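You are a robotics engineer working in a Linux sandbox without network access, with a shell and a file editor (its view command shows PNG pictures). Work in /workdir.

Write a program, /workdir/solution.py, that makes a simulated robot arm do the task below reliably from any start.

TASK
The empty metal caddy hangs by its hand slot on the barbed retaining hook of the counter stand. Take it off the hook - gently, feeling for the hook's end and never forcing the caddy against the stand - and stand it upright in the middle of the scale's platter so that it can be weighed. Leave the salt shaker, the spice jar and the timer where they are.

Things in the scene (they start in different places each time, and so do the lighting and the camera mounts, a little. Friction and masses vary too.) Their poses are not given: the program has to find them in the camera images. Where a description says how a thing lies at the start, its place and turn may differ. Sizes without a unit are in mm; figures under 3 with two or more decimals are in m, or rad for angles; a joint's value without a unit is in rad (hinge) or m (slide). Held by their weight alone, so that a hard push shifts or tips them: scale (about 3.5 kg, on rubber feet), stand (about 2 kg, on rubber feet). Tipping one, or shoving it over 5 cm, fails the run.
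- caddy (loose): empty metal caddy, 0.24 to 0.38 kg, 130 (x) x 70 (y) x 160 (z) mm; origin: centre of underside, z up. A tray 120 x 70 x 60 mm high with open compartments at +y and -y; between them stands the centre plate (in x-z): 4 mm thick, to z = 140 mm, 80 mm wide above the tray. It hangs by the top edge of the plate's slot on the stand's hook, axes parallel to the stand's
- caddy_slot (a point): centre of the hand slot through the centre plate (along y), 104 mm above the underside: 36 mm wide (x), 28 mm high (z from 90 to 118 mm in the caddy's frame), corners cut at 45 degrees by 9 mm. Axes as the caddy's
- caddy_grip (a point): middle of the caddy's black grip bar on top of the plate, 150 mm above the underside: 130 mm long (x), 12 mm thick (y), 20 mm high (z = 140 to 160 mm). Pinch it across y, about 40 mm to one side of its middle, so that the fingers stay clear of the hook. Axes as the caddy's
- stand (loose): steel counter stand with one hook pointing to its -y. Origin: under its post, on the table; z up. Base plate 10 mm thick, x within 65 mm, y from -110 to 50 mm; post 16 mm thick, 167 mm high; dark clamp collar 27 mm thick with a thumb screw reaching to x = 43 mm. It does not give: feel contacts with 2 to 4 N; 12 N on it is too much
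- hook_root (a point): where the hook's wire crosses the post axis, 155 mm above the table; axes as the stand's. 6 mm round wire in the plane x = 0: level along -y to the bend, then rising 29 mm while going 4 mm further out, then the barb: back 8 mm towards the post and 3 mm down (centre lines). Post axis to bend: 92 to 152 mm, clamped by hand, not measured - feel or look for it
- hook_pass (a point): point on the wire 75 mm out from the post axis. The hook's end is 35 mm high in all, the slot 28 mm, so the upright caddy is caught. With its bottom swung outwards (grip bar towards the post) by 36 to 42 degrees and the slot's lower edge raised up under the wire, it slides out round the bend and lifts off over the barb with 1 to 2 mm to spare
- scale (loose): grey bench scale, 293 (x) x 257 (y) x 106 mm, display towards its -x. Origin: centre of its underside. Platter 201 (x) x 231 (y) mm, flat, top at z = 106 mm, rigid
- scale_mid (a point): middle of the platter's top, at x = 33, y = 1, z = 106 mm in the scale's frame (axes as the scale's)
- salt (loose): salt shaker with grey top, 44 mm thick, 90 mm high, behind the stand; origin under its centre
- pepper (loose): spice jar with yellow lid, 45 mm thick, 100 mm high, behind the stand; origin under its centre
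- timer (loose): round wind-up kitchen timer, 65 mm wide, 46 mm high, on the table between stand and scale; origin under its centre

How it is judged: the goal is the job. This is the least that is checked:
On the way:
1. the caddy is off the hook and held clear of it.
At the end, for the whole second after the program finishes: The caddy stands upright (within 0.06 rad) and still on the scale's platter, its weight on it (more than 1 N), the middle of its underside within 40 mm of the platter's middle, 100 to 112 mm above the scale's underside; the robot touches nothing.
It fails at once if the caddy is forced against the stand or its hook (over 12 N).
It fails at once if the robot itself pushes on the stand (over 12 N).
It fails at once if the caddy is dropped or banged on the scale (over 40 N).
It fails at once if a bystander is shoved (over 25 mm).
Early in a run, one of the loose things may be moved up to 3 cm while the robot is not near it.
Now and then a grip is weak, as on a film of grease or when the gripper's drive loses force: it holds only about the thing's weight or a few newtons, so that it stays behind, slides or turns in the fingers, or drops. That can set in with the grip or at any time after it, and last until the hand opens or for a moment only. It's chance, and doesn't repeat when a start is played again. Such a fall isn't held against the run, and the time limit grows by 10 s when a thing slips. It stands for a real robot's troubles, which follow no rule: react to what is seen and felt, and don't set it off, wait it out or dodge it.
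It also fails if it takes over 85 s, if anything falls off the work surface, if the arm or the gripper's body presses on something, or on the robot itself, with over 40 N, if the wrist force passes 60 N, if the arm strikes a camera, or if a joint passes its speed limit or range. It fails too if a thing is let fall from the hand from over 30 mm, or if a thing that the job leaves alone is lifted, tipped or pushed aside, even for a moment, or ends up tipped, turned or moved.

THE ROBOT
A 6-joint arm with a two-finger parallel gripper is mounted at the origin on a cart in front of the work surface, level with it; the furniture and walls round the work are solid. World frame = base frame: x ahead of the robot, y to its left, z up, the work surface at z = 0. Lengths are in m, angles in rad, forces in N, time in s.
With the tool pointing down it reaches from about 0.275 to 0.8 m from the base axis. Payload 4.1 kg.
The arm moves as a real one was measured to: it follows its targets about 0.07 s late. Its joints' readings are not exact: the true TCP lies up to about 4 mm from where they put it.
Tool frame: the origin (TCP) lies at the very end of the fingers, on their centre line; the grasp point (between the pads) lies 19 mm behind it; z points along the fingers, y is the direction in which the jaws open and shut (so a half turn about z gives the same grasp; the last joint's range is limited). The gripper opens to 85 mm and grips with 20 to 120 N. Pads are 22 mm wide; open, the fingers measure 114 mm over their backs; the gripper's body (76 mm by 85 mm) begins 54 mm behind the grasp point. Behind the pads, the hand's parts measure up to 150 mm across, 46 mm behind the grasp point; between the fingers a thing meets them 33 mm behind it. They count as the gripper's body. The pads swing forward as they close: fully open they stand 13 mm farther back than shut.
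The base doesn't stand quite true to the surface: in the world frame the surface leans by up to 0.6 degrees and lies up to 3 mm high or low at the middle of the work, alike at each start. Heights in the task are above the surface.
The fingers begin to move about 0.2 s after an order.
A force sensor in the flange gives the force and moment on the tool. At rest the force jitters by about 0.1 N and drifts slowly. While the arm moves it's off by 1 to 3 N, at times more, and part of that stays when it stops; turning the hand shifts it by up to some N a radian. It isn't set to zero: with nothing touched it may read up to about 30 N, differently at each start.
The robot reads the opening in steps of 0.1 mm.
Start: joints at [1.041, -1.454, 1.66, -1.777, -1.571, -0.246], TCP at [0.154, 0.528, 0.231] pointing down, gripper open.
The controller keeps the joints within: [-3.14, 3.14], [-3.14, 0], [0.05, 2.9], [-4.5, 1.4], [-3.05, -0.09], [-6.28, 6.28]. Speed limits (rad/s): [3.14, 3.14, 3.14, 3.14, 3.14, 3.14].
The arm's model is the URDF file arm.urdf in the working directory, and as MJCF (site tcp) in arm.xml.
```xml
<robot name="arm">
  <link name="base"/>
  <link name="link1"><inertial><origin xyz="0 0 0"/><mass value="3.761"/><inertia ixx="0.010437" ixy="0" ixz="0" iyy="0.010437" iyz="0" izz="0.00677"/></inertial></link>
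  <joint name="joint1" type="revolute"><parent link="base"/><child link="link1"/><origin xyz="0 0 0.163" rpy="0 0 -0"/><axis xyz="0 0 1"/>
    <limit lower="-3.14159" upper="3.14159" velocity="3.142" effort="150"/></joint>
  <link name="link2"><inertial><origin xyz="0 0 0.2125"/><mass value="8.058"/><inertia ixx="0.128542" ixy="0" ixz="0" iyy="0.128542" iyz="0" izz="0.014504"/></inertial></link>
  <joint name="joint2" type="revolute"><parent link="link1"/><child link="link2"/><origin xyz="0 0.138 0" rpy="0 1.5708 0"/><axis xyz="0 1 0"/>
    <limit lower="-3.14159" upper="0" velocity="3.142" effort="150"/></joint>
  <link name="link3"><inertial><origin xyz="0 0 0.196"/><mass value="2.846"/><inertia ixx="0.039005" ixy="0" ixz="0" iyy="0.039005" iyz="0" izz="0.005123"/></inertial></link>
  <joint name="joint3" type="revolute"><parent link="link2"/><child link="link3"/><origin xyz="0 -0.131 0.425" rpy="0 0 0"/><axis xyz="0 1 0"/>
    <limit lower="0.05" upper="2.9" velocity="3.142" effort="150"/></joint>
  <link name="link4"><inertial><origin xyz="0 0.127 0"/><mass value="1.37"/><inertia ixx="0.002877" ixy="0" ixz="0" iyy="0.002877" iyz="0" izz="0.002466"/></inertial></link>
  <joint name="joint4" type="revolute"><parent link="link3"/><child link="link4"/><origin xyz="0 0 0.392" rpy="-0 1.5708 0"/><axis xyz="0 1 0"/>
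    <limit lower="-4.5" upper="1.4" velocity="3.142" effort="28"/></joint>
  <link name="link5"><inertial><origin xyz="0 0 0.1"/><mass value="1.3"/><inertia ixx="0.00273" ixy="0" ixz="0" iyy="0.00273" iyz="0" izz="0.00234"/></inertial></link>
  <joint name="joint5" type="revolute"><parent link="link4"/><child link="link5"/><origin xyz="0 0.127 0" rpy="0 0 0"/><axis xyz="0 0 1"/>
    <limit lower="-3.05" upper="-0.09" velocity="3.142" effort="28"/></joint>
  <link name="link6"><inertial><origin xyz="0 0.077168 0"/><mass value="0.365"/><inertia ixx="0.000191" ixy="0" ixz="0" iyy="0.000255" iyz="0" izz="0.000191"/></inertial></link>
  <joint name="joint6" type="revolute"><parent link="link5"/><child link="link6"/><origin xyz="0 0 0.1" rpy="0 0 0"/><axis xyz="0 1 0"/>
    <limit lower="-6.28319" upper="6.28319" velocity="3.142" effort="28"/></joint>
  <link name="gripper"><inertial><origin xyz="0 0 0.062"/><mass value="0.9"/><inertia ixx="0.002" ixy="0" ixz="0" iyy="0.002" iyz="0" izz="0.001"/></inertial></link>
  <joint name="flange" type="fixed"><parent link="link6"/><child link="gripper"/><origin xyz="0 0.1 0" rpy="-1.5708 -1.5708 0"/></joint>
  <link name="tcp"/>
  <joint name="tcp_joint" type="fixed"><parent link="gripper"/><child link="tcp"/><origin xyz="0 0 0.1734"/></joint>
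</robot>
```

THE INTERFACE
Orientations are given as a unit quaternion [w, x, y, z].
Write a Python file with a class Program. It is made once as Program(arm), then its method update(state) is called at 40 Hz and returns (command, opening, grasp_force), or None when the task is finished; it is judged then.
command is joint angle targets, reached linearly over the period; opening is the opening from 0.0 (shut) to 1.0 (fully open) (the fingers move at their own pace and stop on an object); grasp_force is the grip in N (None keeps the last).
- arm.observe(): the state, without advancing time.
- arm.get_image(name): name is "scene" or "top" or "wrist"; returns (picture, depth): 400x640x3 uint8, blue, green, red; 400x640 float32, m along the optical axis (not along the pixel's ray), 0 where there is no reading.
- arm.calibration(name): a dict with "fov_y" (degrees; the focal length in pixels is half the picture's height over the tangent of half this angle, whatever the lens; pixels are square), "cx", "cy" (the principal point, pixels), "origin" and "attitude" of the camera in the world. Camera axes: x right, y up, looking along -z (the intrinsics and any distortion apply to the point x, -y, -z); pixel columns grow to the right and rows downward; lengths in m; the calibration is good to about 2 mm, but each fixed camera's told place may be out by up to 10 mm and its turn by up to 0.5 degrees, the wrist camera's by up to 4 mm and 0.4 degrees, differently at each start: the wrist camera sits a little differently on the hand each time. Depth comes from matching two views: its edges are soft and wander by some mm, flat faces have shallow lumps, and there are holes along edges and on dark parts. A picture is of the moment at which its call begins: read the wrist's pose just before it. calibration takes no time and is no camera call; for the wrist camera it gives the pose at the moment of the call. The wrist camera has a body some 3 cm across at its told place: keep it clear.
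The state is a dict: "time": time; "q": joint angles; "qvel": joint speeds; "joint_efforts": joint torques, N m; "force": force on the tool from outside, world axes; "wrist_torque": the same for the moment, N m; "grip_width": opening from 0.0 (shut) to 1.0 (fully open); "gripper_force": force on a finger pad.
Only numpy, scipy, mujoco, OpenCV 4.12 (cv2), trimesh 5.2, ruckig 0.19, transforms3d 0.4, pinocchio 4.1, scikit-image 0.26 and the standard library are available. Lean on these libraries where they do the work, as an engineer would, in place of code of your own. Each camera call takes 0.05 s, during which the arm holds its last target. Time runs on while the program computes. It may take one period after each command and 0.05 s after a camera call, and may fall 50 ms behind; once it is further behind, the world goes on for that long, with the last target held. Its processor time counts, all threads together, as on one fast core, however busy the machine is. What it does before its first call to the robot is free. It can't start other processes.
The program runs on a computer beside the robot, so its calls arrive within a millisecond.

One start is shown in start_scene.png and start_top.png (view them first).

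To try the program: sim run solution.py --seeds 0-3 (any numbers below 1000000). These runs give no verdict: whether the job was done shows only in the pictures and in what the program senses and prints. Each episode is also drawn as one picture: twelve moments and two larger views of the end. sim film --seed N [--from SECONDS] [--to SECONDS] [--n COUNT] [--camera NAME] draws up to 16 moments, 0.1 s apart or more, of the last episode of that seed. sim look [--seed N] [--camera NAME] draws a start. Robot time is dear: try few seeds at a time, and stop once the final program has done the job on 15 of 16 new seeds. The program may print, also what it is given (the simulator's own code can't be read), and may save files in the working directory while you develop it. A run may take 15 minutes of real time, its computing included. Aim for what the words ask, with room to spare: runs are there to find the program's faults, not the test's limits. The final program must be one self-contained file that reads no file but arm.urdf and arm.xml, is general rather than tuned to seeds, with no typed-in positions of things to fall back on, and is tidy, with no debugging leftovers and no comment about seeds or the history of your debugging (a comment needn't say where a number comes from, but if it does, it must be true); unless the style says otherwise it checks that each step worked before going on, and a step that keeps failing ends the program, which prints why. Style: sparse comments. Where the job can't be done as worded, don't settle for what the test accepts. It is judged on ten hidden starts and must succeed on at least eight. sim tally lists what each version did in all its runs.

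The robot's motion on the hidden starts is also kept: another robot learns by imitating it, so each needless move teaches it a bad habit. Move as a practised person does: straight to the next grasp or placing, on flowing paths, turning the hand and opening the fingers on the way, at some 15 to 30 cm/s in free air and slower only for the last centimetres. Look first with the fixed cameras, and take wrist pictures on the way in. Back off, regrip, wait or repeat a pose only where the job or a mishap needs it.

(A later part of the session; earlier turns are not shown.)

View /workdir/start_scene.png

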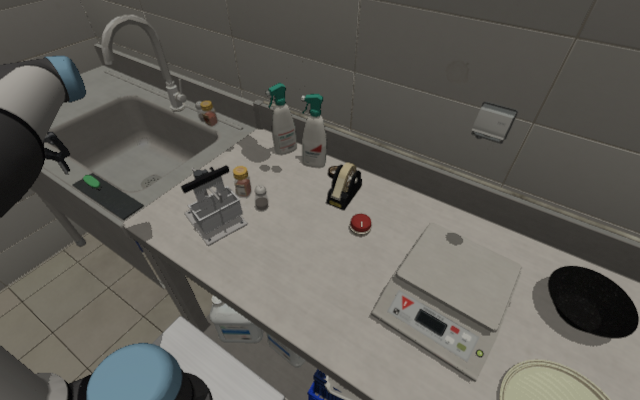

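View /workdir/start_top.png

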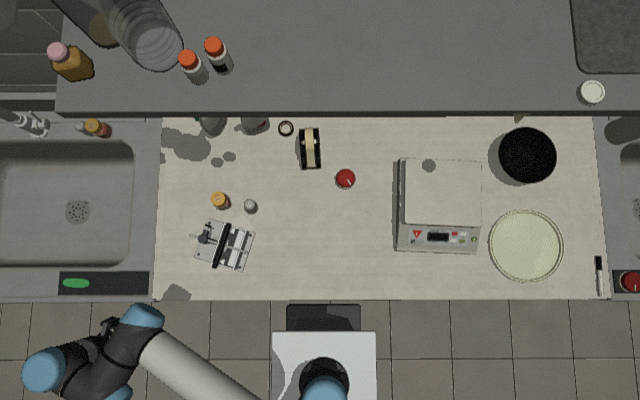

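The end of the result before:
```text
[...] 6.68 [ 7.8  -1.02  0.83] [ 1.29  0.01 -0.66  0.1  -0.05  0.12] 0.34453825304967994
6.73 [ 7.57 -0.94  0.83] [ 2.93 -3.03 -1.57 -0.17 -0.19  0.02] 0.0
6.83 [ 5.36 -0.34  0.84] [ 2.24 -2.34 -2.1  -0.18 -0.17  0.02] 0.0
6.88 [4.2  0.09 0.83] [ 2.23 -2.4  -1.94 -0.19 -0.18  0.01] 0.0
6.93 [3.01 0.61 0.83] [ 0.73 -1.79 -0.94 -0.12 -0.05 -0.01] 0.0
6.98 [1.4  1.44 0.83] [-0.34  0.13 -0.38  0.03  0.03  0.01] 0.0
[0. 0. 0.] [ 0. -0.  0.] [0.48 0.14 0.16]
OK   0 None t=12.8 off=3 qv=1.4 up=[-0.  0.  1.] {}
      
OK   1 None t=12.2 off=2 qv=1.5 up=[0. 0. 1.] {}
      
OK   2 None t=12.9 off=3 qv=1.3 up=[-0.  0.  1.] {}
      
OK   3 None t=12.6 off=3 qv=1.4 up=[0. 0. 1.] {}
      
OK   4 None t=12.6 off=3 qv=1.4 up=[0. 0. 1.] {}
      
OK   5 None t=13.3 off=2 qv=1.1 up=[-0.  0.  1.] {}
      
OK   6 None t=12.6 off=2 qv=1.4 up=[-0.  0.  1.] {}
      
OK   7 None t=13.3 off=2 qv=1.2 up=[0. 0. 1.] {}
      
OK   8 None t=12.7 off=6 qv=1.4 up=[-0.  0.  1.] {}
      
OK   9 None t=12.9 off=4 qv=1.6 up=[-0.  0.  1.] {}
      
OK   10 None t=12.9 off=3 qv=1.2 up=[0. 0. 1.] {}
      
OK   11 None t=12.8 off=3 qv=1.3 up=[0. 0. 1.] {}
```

```bash
cd /workdir; time python3 mock.py slip 0 48 -0.3 7.2 | cut -c1-260
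```

```text
OK   0 ('drive', 0.99, 0.38, 1.7) t=20.4 off=3 qv=1.4 up=[0. 0. 1.] {'caddy-stand': (10.1, 7.1)}
      4.8 s: the grip gave way
OK   1 ('grease', 4.23, 0.28, 1.04) t=15.6 off=2 qv=1.5 up=[0. 0. 1.] {}
      9.3 s: the caddy slipped
OK   2 ('drive', -0.18, 0.16, 1.83) t=12.9 off=3 qv=1.3 up=[-0.  0.  1.] {}
      
OK   3 ('drive', 2.38, 99, 1.27) t=29.0 off=3 qv=1.4 up=[0. 0. 1.] {'caddy-stand': (11.4, 15.7)}
      6.1 s: the grip gave way | 13.9 s: the caddy slipped
OK   4 ('grease', 1.63, 99, 1.59) t=22.0 off=3 qv=1.4 up=[-0.  0.  1.] {}
      5.3 s: the caddy slipped
OK   5 ('drive', 0.68, 99, 1.26) t=21.6 off=2 qv=1.3 up=[-0.  0.  1.] {}
      4.5 s: the grip gave way
OK   6 ('grease', 6.68, 99, 1.57) t=13.0 off=3 qv=1.4 up=[-0.  0.  1.] {}
      
FAIL 7 ('drive', 4.21, 99, 1.09) t=10.6 off=548 qv=0.8 up=[-0.3 -0.1  1. ] {}
      7.9 s: the grip gave way | 8.2 s: the caddy can't be made out between the fingers | 8.6 s: the caddy can't be made out between the fingers | 8.9 s: the caddy can't be made out between the fingers | 9.2 s: the caddy can't be made out between the fingers |
OK   8 ('grease', 5.82, 99, 1.04) t=30.9 off=33 qv=1.4 up=[-0.  0.  1.] {'fa-stand': (176.4, 29.6), 'fb-stand': (134.3, 30.0)}
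      9.6 s: the caddy slipped | 11.5 s: the grip gave way | 18.2 s: the caddy is not where it was | 20.7 s: the caddy is not where it was | 24.0 s: the caddy is not where it was | 26.5 s: the caddy is not where it was | 30.1 s: the grip gave way | Giving up a
OK   9 ('grease', 5.8, 99, 1.98) t=16.3 off=3 qv=1.6 up=[0. 0. 1.] {}
      10.0 s: the caddy slipped
OK   10 ('drive', 2.15, 99, 1.14) t=29.0 off=3 qv=1.2 up=[0. 0. 1.] {'caddy-stand': (13.2, 15.3)}
      5.7 s: the grip gave way | 13.5 s: the caddy slipped
OK   11 ('drive', 3.72, 99, 1.98) t=26.6 off=3 qv=1.3 up=[-0.  0.  1.] {'caddy-stand': (11.5, 9.7)}
      7.3 s: the grip gave way | 11.3 s: the caddy bumped into something
OK   12 ('grease', 3.92, 99, 0.9) t=19.5 off=2 qv=1.4 up=[-0.  0.  1.] {'caddy-table': (13.6, 9.6)}
      7.6 s: the caddy slipped | 9.5 s: the grip gave way
OK   13 ('drive', 5.55, 99, 1.83) t=22.5 off=3 qv=1.4 up=[0. 0. 1.] {}
      5.5 s: the caddy bumped into something
OK   14 ('grease', 0.29, 0.36, 1.34) t=19.2 off=2 qv=1.4 up=[-0.  0.  1.] {}
      4.5 s: the caddy slipped
OK   15 ('drive', 4.09, 99, 1.99) t=20.4 off=2 qv=1.2 up=[0. 0. 1.] {'caddy-table': (19.3, 10.4)}
      7.8 s: the grip gave way | 8.7 s: the caddy slipped | 10.4 s: the grip gave way
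OK   16 ('drive', 4.25, 99, 0.91) t=29.0 off=9 qv=1.6 up=[0. 0. 1.] {'caddy-stand': (14.7, 14.5)}
      8.0 s: the grip gave way | 10.1 s: the caddy bumped into something | 14.0 s: the caddy bumped into something
OK   17 ('drive', 3.02, 99, 1.5) t=25.1 off=3 qv=1.3 up=[0. 0. 1.] {}
      7.1 s: the grip gave way
OK   18 ('drive', 5.86, 0.49, 1.52) t=15.6 off=4 qv=1.4 up=[-0.  0.  1.] {'caddy-stand': (10.7, 3.5)}
      9.4 s: the grip gave way
OK   19 ('drive', 3.11, 0.45, 1.78) t=24.8 off=2 qv=1.4 up=[0. 0. 1.] {'caddy-stand': (14.8, 9.8)}
      6.6 s: the grip gave way
OK   20 ('grease', 2.67, 99, 1.79) t=15.8 off=3 qv=1.9 up=[0. 0. 1.] {}
      7.6 s: the caddy slipped | 9.1 s: the caddy slipped
OK   21 ('drive', 1.83, 0.11, 1.65) t=22.6 off=1 qv=1.2 up=[0. 0. 1.] {}
      5.7 s: the grip gave way
OK   22 ('grease', 0.31, 99, 0.94) t=18.6 off=5 qv=1.5 up=[0. 0. 1.] {}
      4.1 s: the caddy slipped
OK   23 ('drive', 6.59, 99, 1.58) t=18.0 off=1 qv=1.2 up=[0. 0. 1.] {}
      10.3 s: the grip gave way | 12.1 s: the caddy slipped
FAIL 24 ('grease', 6.49, 99, 1.7) t=21.7 off=16 qv=1.4 up=[-0.2  0.   1. ] {}
      11.5 s: the platter was not felt | 13.3 s: the caddy slipped | 14.8 s: the caddy slipped | 16.4 s: the caddy slipped | 17.9 s: the caddy slipped | 19.4 s: the caddy slipped | 21.0 s: the caddy slipped | Giving up after 7 attempts.
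OK   25 ('drive', 1.64, 99, 1.86) t=22.8 off=4 qv=1.8 up=[-0.  0.  1.] {}
      5.5 s: the grip gave way
OK   26 ('drive', 4.42, 0.15, 1.11) t=15.0 off=2 qv=1.4 up=[0. 0. 1.] {}
      8.2 s: the grip gave way | 8.6 s: the caddy can't be made out between the fingers
FAIL 27 ('drive', 4.16, 99, 0.84) t=26.2 off=459 qv=1.9 up=[-0.1 -0.1  1. ] {'caddy-stand': (27.6, 25.5), 'caddy-table': (16.3, 9.9)}
      8.1 s: the grip gave way | 9.3 s: the caddy slipped | 9.8 s: the caddy can't be made out between the fingers | 13.9 s: the caddy is not where it was | 16.3 s: the caddy is not where it was | 18.7 s: the caddy is not where it was | 25.4 s: the caddy bumpe
OK   28 ('drive', 3.92, 99, 0.81) t=27.8 off=4 qv=1.5 up=[0. 0. 1.] {'caddy-stand': (10.2, 12.8)}
      7.8 s: the grip gave way | 8.1 s: the caddy can't be made out between the fingers
OK   29 ('drive', 2.6, 0.36, 1.02) t=24.3 off=6 qv=1.6 up=[-0.  0.  1.] {'caddy-stand': (24.4, 6.5)}
      6.1 s: the grip gave way
OK   30 ('drive', 5.87, 0.1, 1.02) t=15.3 off=2 qv=1.5 up=[-0.  0.  1.] {}
      9.4 s: the grip gave way
OK   31 ('grease', -0.11, 99, 1.49) t=19.9 off=8 qv=1.4 up=[0. 0. 1.] {}
      4.7 s: the caddy slipped
OK   32 ('drive', 6.83, 0.36, 1.61) t=12.2 off=2 qv=1.5 up=[-0.  0.  1.] {}
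      
OK   33 ('grease', 1.46, 0.5, 1.66) t=21.8 off=1 qv=1.2 up=[0. 0. 1.] {}
      5.5 s: the caddy slipped
OK   34 ('drive', 6.25, 0.47, 1.55) t=15.6 off=3 qv=1.6 up=[0. 0. 1.] {}
      9.5 s: the grip gave way
OK   35 ('drive', 0.91, 0.11, 1.9) t=19.9 off=6 qv=1.2 up=[0. 0. 1.] {'caddy-stand': (9.6, 11.0)}
      4.6 s: the grip gave way
OK   36 ('grease', 2.55, 99, 1.93) t=16.5 off=4 qv=1.3 up=[-0.  0.  1.] {}
      7.8 s: the caddy slipped | 10.3 s: the caddy slipped
OK   37 ('grease', 5.71, 99, 0.85) t=19.2 off=2 qv=1.5 up=[0. 0. 1.] {}
      9.4 s: the caddy slipped | 10.2 s: the grip gave way
OK   38 ('grease', 2.02, 99, 1.35) t=22.2 off=1 qv=1.4 up=[-0.  0.  1.] {}
      6.1 s: the caddy touched before the hook's end
OK   39 ('grease', 0.44, 99, 1.26) t=22.1 off=5 qv=1.3 up=[0. 0. 1.] {}
      5.6 s: the caddy slipped
FAIL 40 ('drive', 3.3, 0.31, 1.71) t=11.4 off=481 qv=1.1 up=[ 0.  -0.3  0.9] {'caddy-stand': (16.4, 10.1)}
      7.2 s: the grip gave way | 7.5 s: the caddy can't be made out between the fingers | 7.8 s: the caddy can't be made out between the fingers | 8.1 s: the caddy can't be made out between the fingers | 10.0 s: the caddy bumped into something | 10.4 s: the ca
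OK   41 ('grease', 5.56, 0.38, 1.62) t=16.1 off=3 qv=1.3 up=[0. 0. 1.] {}
      9.8 s: the caddy slipped
OK   42 ('drive', 2.71, 0.45, 1.33) t=24.5 off=3 qv=1.3 up=[0. 0. 1.] {'caddy-stand': (21.4, 6.7)}
      6.2 s: the grip gave way
OK   43 ('drive', 2.49, 99, 1.7) t=23.8 off=2 qv=1.6 up=[-0.  0.  1.] {}
      6.5 s: the grip gave way
OK   44 ('drive', 0.47, 99, 1.84) t=19.2 off=3 qv=1.4 up=[-0.  0.  1.] {}
      4.2 s: the grip gave way
OK   45 ('grease', 6.14, 99, 1.91) t=16.8 off=4 qv=1.2 up=[0. 0. 1.] {}
      10.4 s: the caddy slipped
OK   46 ('drive', 1.97, 0.38, 1.47) t=23.3 off=2 qv=1.5 up=[-0.  0.  1.] {'caddy-stand': (8.1, 13.5), 'caddy-timer': (7.5, 6.2)}
      6.1 s: the grip gave way
OK   47 ('grease', 5.8, 99, 1.36) t=16.4 off=2 qv=1.1 up=[0. 0. 1.] {}
      10.0 s: the caddy slipped

real	2m26.444s
user	8m20.670s
sys	0m1.499s
```

```bash
cd /workdir; python3 mock.py one 8 "('grease', 5.82, 99, 1.04)" "(9.2,.9)" | tail -42; cp pics/m.png pics/a.png; python3 mock.py one 7 "('drive', 4.21, 99, 1.09)" "(7.5,.25)" | tail -22; cp pics/m.png pics/b.png;  python3 mock.py one 19 "('drive', 3.11, 0.45, 1.78)" "(6.4,.3)" | sed -n 12,30p
```

View /workdir/pics/a.png

View /workdir/pics/b.png

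View /workdir/pics/m.png

```text
        6.55 unhook/lift_over_barb [5.16 0.53 0.84] [439. 184. 154.] [-0.   -0.74  0.67]
        7.78 unhook/check_grasp [10.93 53.46  0.84] [439. 179. 207.] [-0.   -0.74  0.67]
        7.85 carry [15.07 61.72  0.84] [438. 174. 215.] [-0.01 -0.74  0.67]
        9.23 carry/check_grasp [279.83  99.23  -0.  ] [462. -93. 253.] [-0.03  0.    1.  ]
        9.30 carry [306.89  93.2   -0.  ] [ 461. -120.  247.] [-0.14  0.    0.99]
        9.60 carry/check_grasp [386.98  72.67   0.  ] [ 449. -200.  226.] [-0.47  0.    0.88]
      9.6 s: the caddy slipped
        9.68  [407.23  72.58  -0.  ] [ 453. -220.  226.] [-0.45  0.    0.89]
        10.05 take_stock [429.56  72.01  -0.  ] [ 466. -244.  225.] [-0.29  0.    0.96]
        10.15 raise_clear [430.2   70.37  -0.  ] [ 463. -244.  224.] [-0.33  0.    0.95]
        10.50 carry [429.97  78.15  -0.  ] [ 459. -244.  232.] [-0.39  0.    0.92]
      11.5 s: the grip gave way
        11.57  [4.6182e+02 7.9230e+01 3.0000e-01] [ 506. -280.  233.] [-0.33 -0.31  0.89]
        11.80 take_stock [4.4097e+02 6.1760e+01 4.2000e-01] [ 468. -256.  215.] [ 0.   -0.41  0.91]
        11.90 search/release [4.6845e+02 6.0950e+01 1.7000e-01] [ 462. -283.  214.] [ 0.   -0.17  0.99]
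        13.12 search [486.23  56.59  -0.  ] [ 458. -300.  210.] [-0.  0.  1.]
        16.95 come_over [486.23  56.59  -0.  ] [ 458. -300.  210.] [-0.  0.  1.]
        17.85 pinch [486.23  56.59  -0.  ] [ 458. -300.  210.] [-0.  0.  1.]
      18.2 s: the caddy is not where it was
        18.32  [486.23  56.59  -0.  ] [ 458. -300.  210.] [-0.  0.  1.]
        18.60 search [486.23  56.59  -0.  ] [ 458. -300.  210.] [-0.  0.  1.]
        19.58 come_over [486.23  56.59  -0.  ] [ 458. -300.  210.] [-0.  0.  1.]
        20.28 pinch [486.23  56.59  -0.  ] [ 458. -300.  210.] [-0.  0.  1.]
      20.7 s: the caddy is not where it was
        20.75  [486.23  56.59  -0.  ] [ 458. -300.  210.] [-0.  0.  1.]
        21.03 search [486.23  56.59  -0.  ] [ 458. -300.  210.] [-0.  0.  1.]
        22.88 come_over [486.23  56.59  -0.  ] [ 458. -300.  210.] [-0.  0.  1.]
        23.63 pinch [486.23  56.59  -0.  ] [ 458. -300.  210.] [-0.  0.  1.]
      24.0 s: the caddy is not where it was
        24.10  [486.23  56.59  -0.  ] [ 458. -300.  210.] [-0.  0.  1.]
        24.38 search [486.23  56.59  -0.  ] [ 458. -300.  210.] [-0.  0.  1.]
        25.35 come_over [486.23  56.59  -0.  ] [ 458. -300.  210.] [-0.  0.  1.]
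        26.05 pinch [486.23  56.59  -0.  ] [ 458. -300.  210.] [-0.  0.  1.]
      26.5 s: the caddy is not where it was
        26.53  [486.23  56.59  -0.  ] [ 458. -300.  210.] [-0.  0.  1.]
        26.80 search [486.23  56.59  -0.  ] [ 458. -300.  210.] [-0.  0.  1.]
        27.78 come_over [486.23  56.59  -0.  ] [ 458. -300.  210.] [-0.  0.  1.]
        28.48 pinch [486.23  56.59  -0.  ] [ 458. -300.  210.] [-0.  0.  1.]
        29.60 raise_clear [486.23  56.59  -0.  ] [ 458. -300.  210.] [-0.  0.  1.]
      30.1 s: the grip gave way
        30.10  [486.23  56.59  -0.  ] [ 458. -300.  210.] [0. 0. 1.]
      Giving up after 7 attempts.
        6.70 unhook/lift_over_barb [ 5.73 -0.44  0.83] [553. 213. 155.] [-0.   -0.74  0.67]
      7.9 s: the grip gave way
        7.88  [ 8.22 46.11  0.79] [554. 211. 201.] [-0.01 -0.71  0.7 ]
        8.15 take_stock [ 1.69 26.58  0.04] [540. 211. 182.] [-0.25 -0.13  0.96]
      8.2 s: the caddy can't be made out between the fingers
        8.25  [ 1.69 26.21  0.03] [540. 211. 181.] [-0.25 -0.12  0.96]
        8.48 take_stock [ 1.71 26.31  0.03] [539. 211. 182.] [-0.25 -0.12  0.96]
      8.6 s: the caddy can't be made out between the fingers
        8.58  [ 1.71 26.31  0.03] [539. 211. 182.] [-0.25 -0.12  0.96]
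        8.80 take_stock [ 1.72 26.31  0.03] [539. 211. 182.] [-0.25 -0.12  0.96]
      8.9 s: the caddy can't be made out between the fingers
        8.90  [ 1.72 26.31  0.03] [539. 211. 182.] [-0.25 -0.12  0.96]
        9.13 take_stock [ 1.72 26.31  0.03] [539. 211. 182.] [-0.25 -0.12  0.96]
      9.2 s: the caddy can't be made out between the fingers
        9.23  [ 1.72 26.31  0.03] [539. 211. 182.] [-0.25 -0.12  0.96]
        9.45 take_stock [ 1.73 26.32  0.03] [539. 211. 182.] [-0.25 -0.12  0.96]
      9.5 s: the caddy can't be made out between the fingers
        9.55  [ 1.73 26.32  0.03] [539. 211. 182.] [-0.25 -0.12  0.96]
        9.78 take_stock [ 1.73 26.32  0.03] [539. 211. 182.] [-0.25 -0.12  0.96]
      9.8 s: the caddy can't be made out between the fingers
        9.87  [ 1.73 26.32  0.03] [539. 211. 182.] [-0.25 -0.12  0.96]
      Giving up after 7 attempts.
        6.55 unhook/lift_over_barb [ 5.28 -1.52  0.8 ] [456. 220. 153.] [-0.01 -0.72  0.7 ]
      6.6 s: the grip gave way
        6.58  [ 3.65 -3.2   0.75] [455. 222. 151.] [-0.02 -0.68  0.73]
        6.80 take_stock [-6.3  -8.14  0.5 ] [456. 231. 146.] [-0.03 -0.48  0.88]
        6.90 take_stock/hang_back [-6.3 -8.2  0.5] [456. 231. 146.] [-0.03 -0.48  0.88]
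        9.82 take_stock/hang_back/release [-25.17 -11.02  -0.  ] [462. 250. 144.] [0.03 0.   1.  ]
        11.05 search [-25.16 -10.73   0.  ] [461. 250. 144.] [-0.03 -0.    1.  ]
        12.02 come_over [-25.16 -10.72   0.  ] [461. 250. 144.] [-0.02 -0.    1.  ]
        12.72 pinch [-25.16 -10.72  -0.  ] [461. 250. 144.] [-0.01  0.    1.  ]
        14.05 unhook/slide_out [-26.35 -10.67   0.  ] [461. 251. 144.] [-0.05  0.    1.  ]
        14.45 unhook/slide_out/check_grasp [-26.04  -1.98   0.  ] [460. 251. 153.] [-0.03 -0.    1.  ]
        14.52 unhook/slide_out [-2.572e+01  1.030e+00  1.000e-02] [460. 251. 156.] [-0.03 -0.01  1.  ]
        15.87 unhook/slide_out/check_grasp [ 0.33 -0.97  0.8 ] [456. 225. 155.] [-0.   -0.72  0.7 ]
        15.95 unhook/slide_out [ 1.01 -0.98  0.82] [456. 224. 155.] [-0.   -0.73  0.68]
        15.97 unhook/feel_for_end [1.27 0.02 0.82] [456. 224. 155.] [-0.   -0.73  0.68]
        16.87 unhook/lift_over_barb [ 8.44 -0.75  0.83] [456. 217. 154.] [-0.   -0.74  0.67]
        17.07 unhook/lift_over_barb/check_grasp [ 8.04 -0.6   0.84] [456. 217. 154.] [-0.   -0.74  0.67]
        17.15 unhook/lift_over_barb [ 6.12 -0.07  0.84] [456. 219. 155.] [-0.   -0.74  0.67]
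        18.37 unhook/check_grasp [11.9  52.84  0.84] [455. 213. 207.] [-0.   -0.74  0.67]
```

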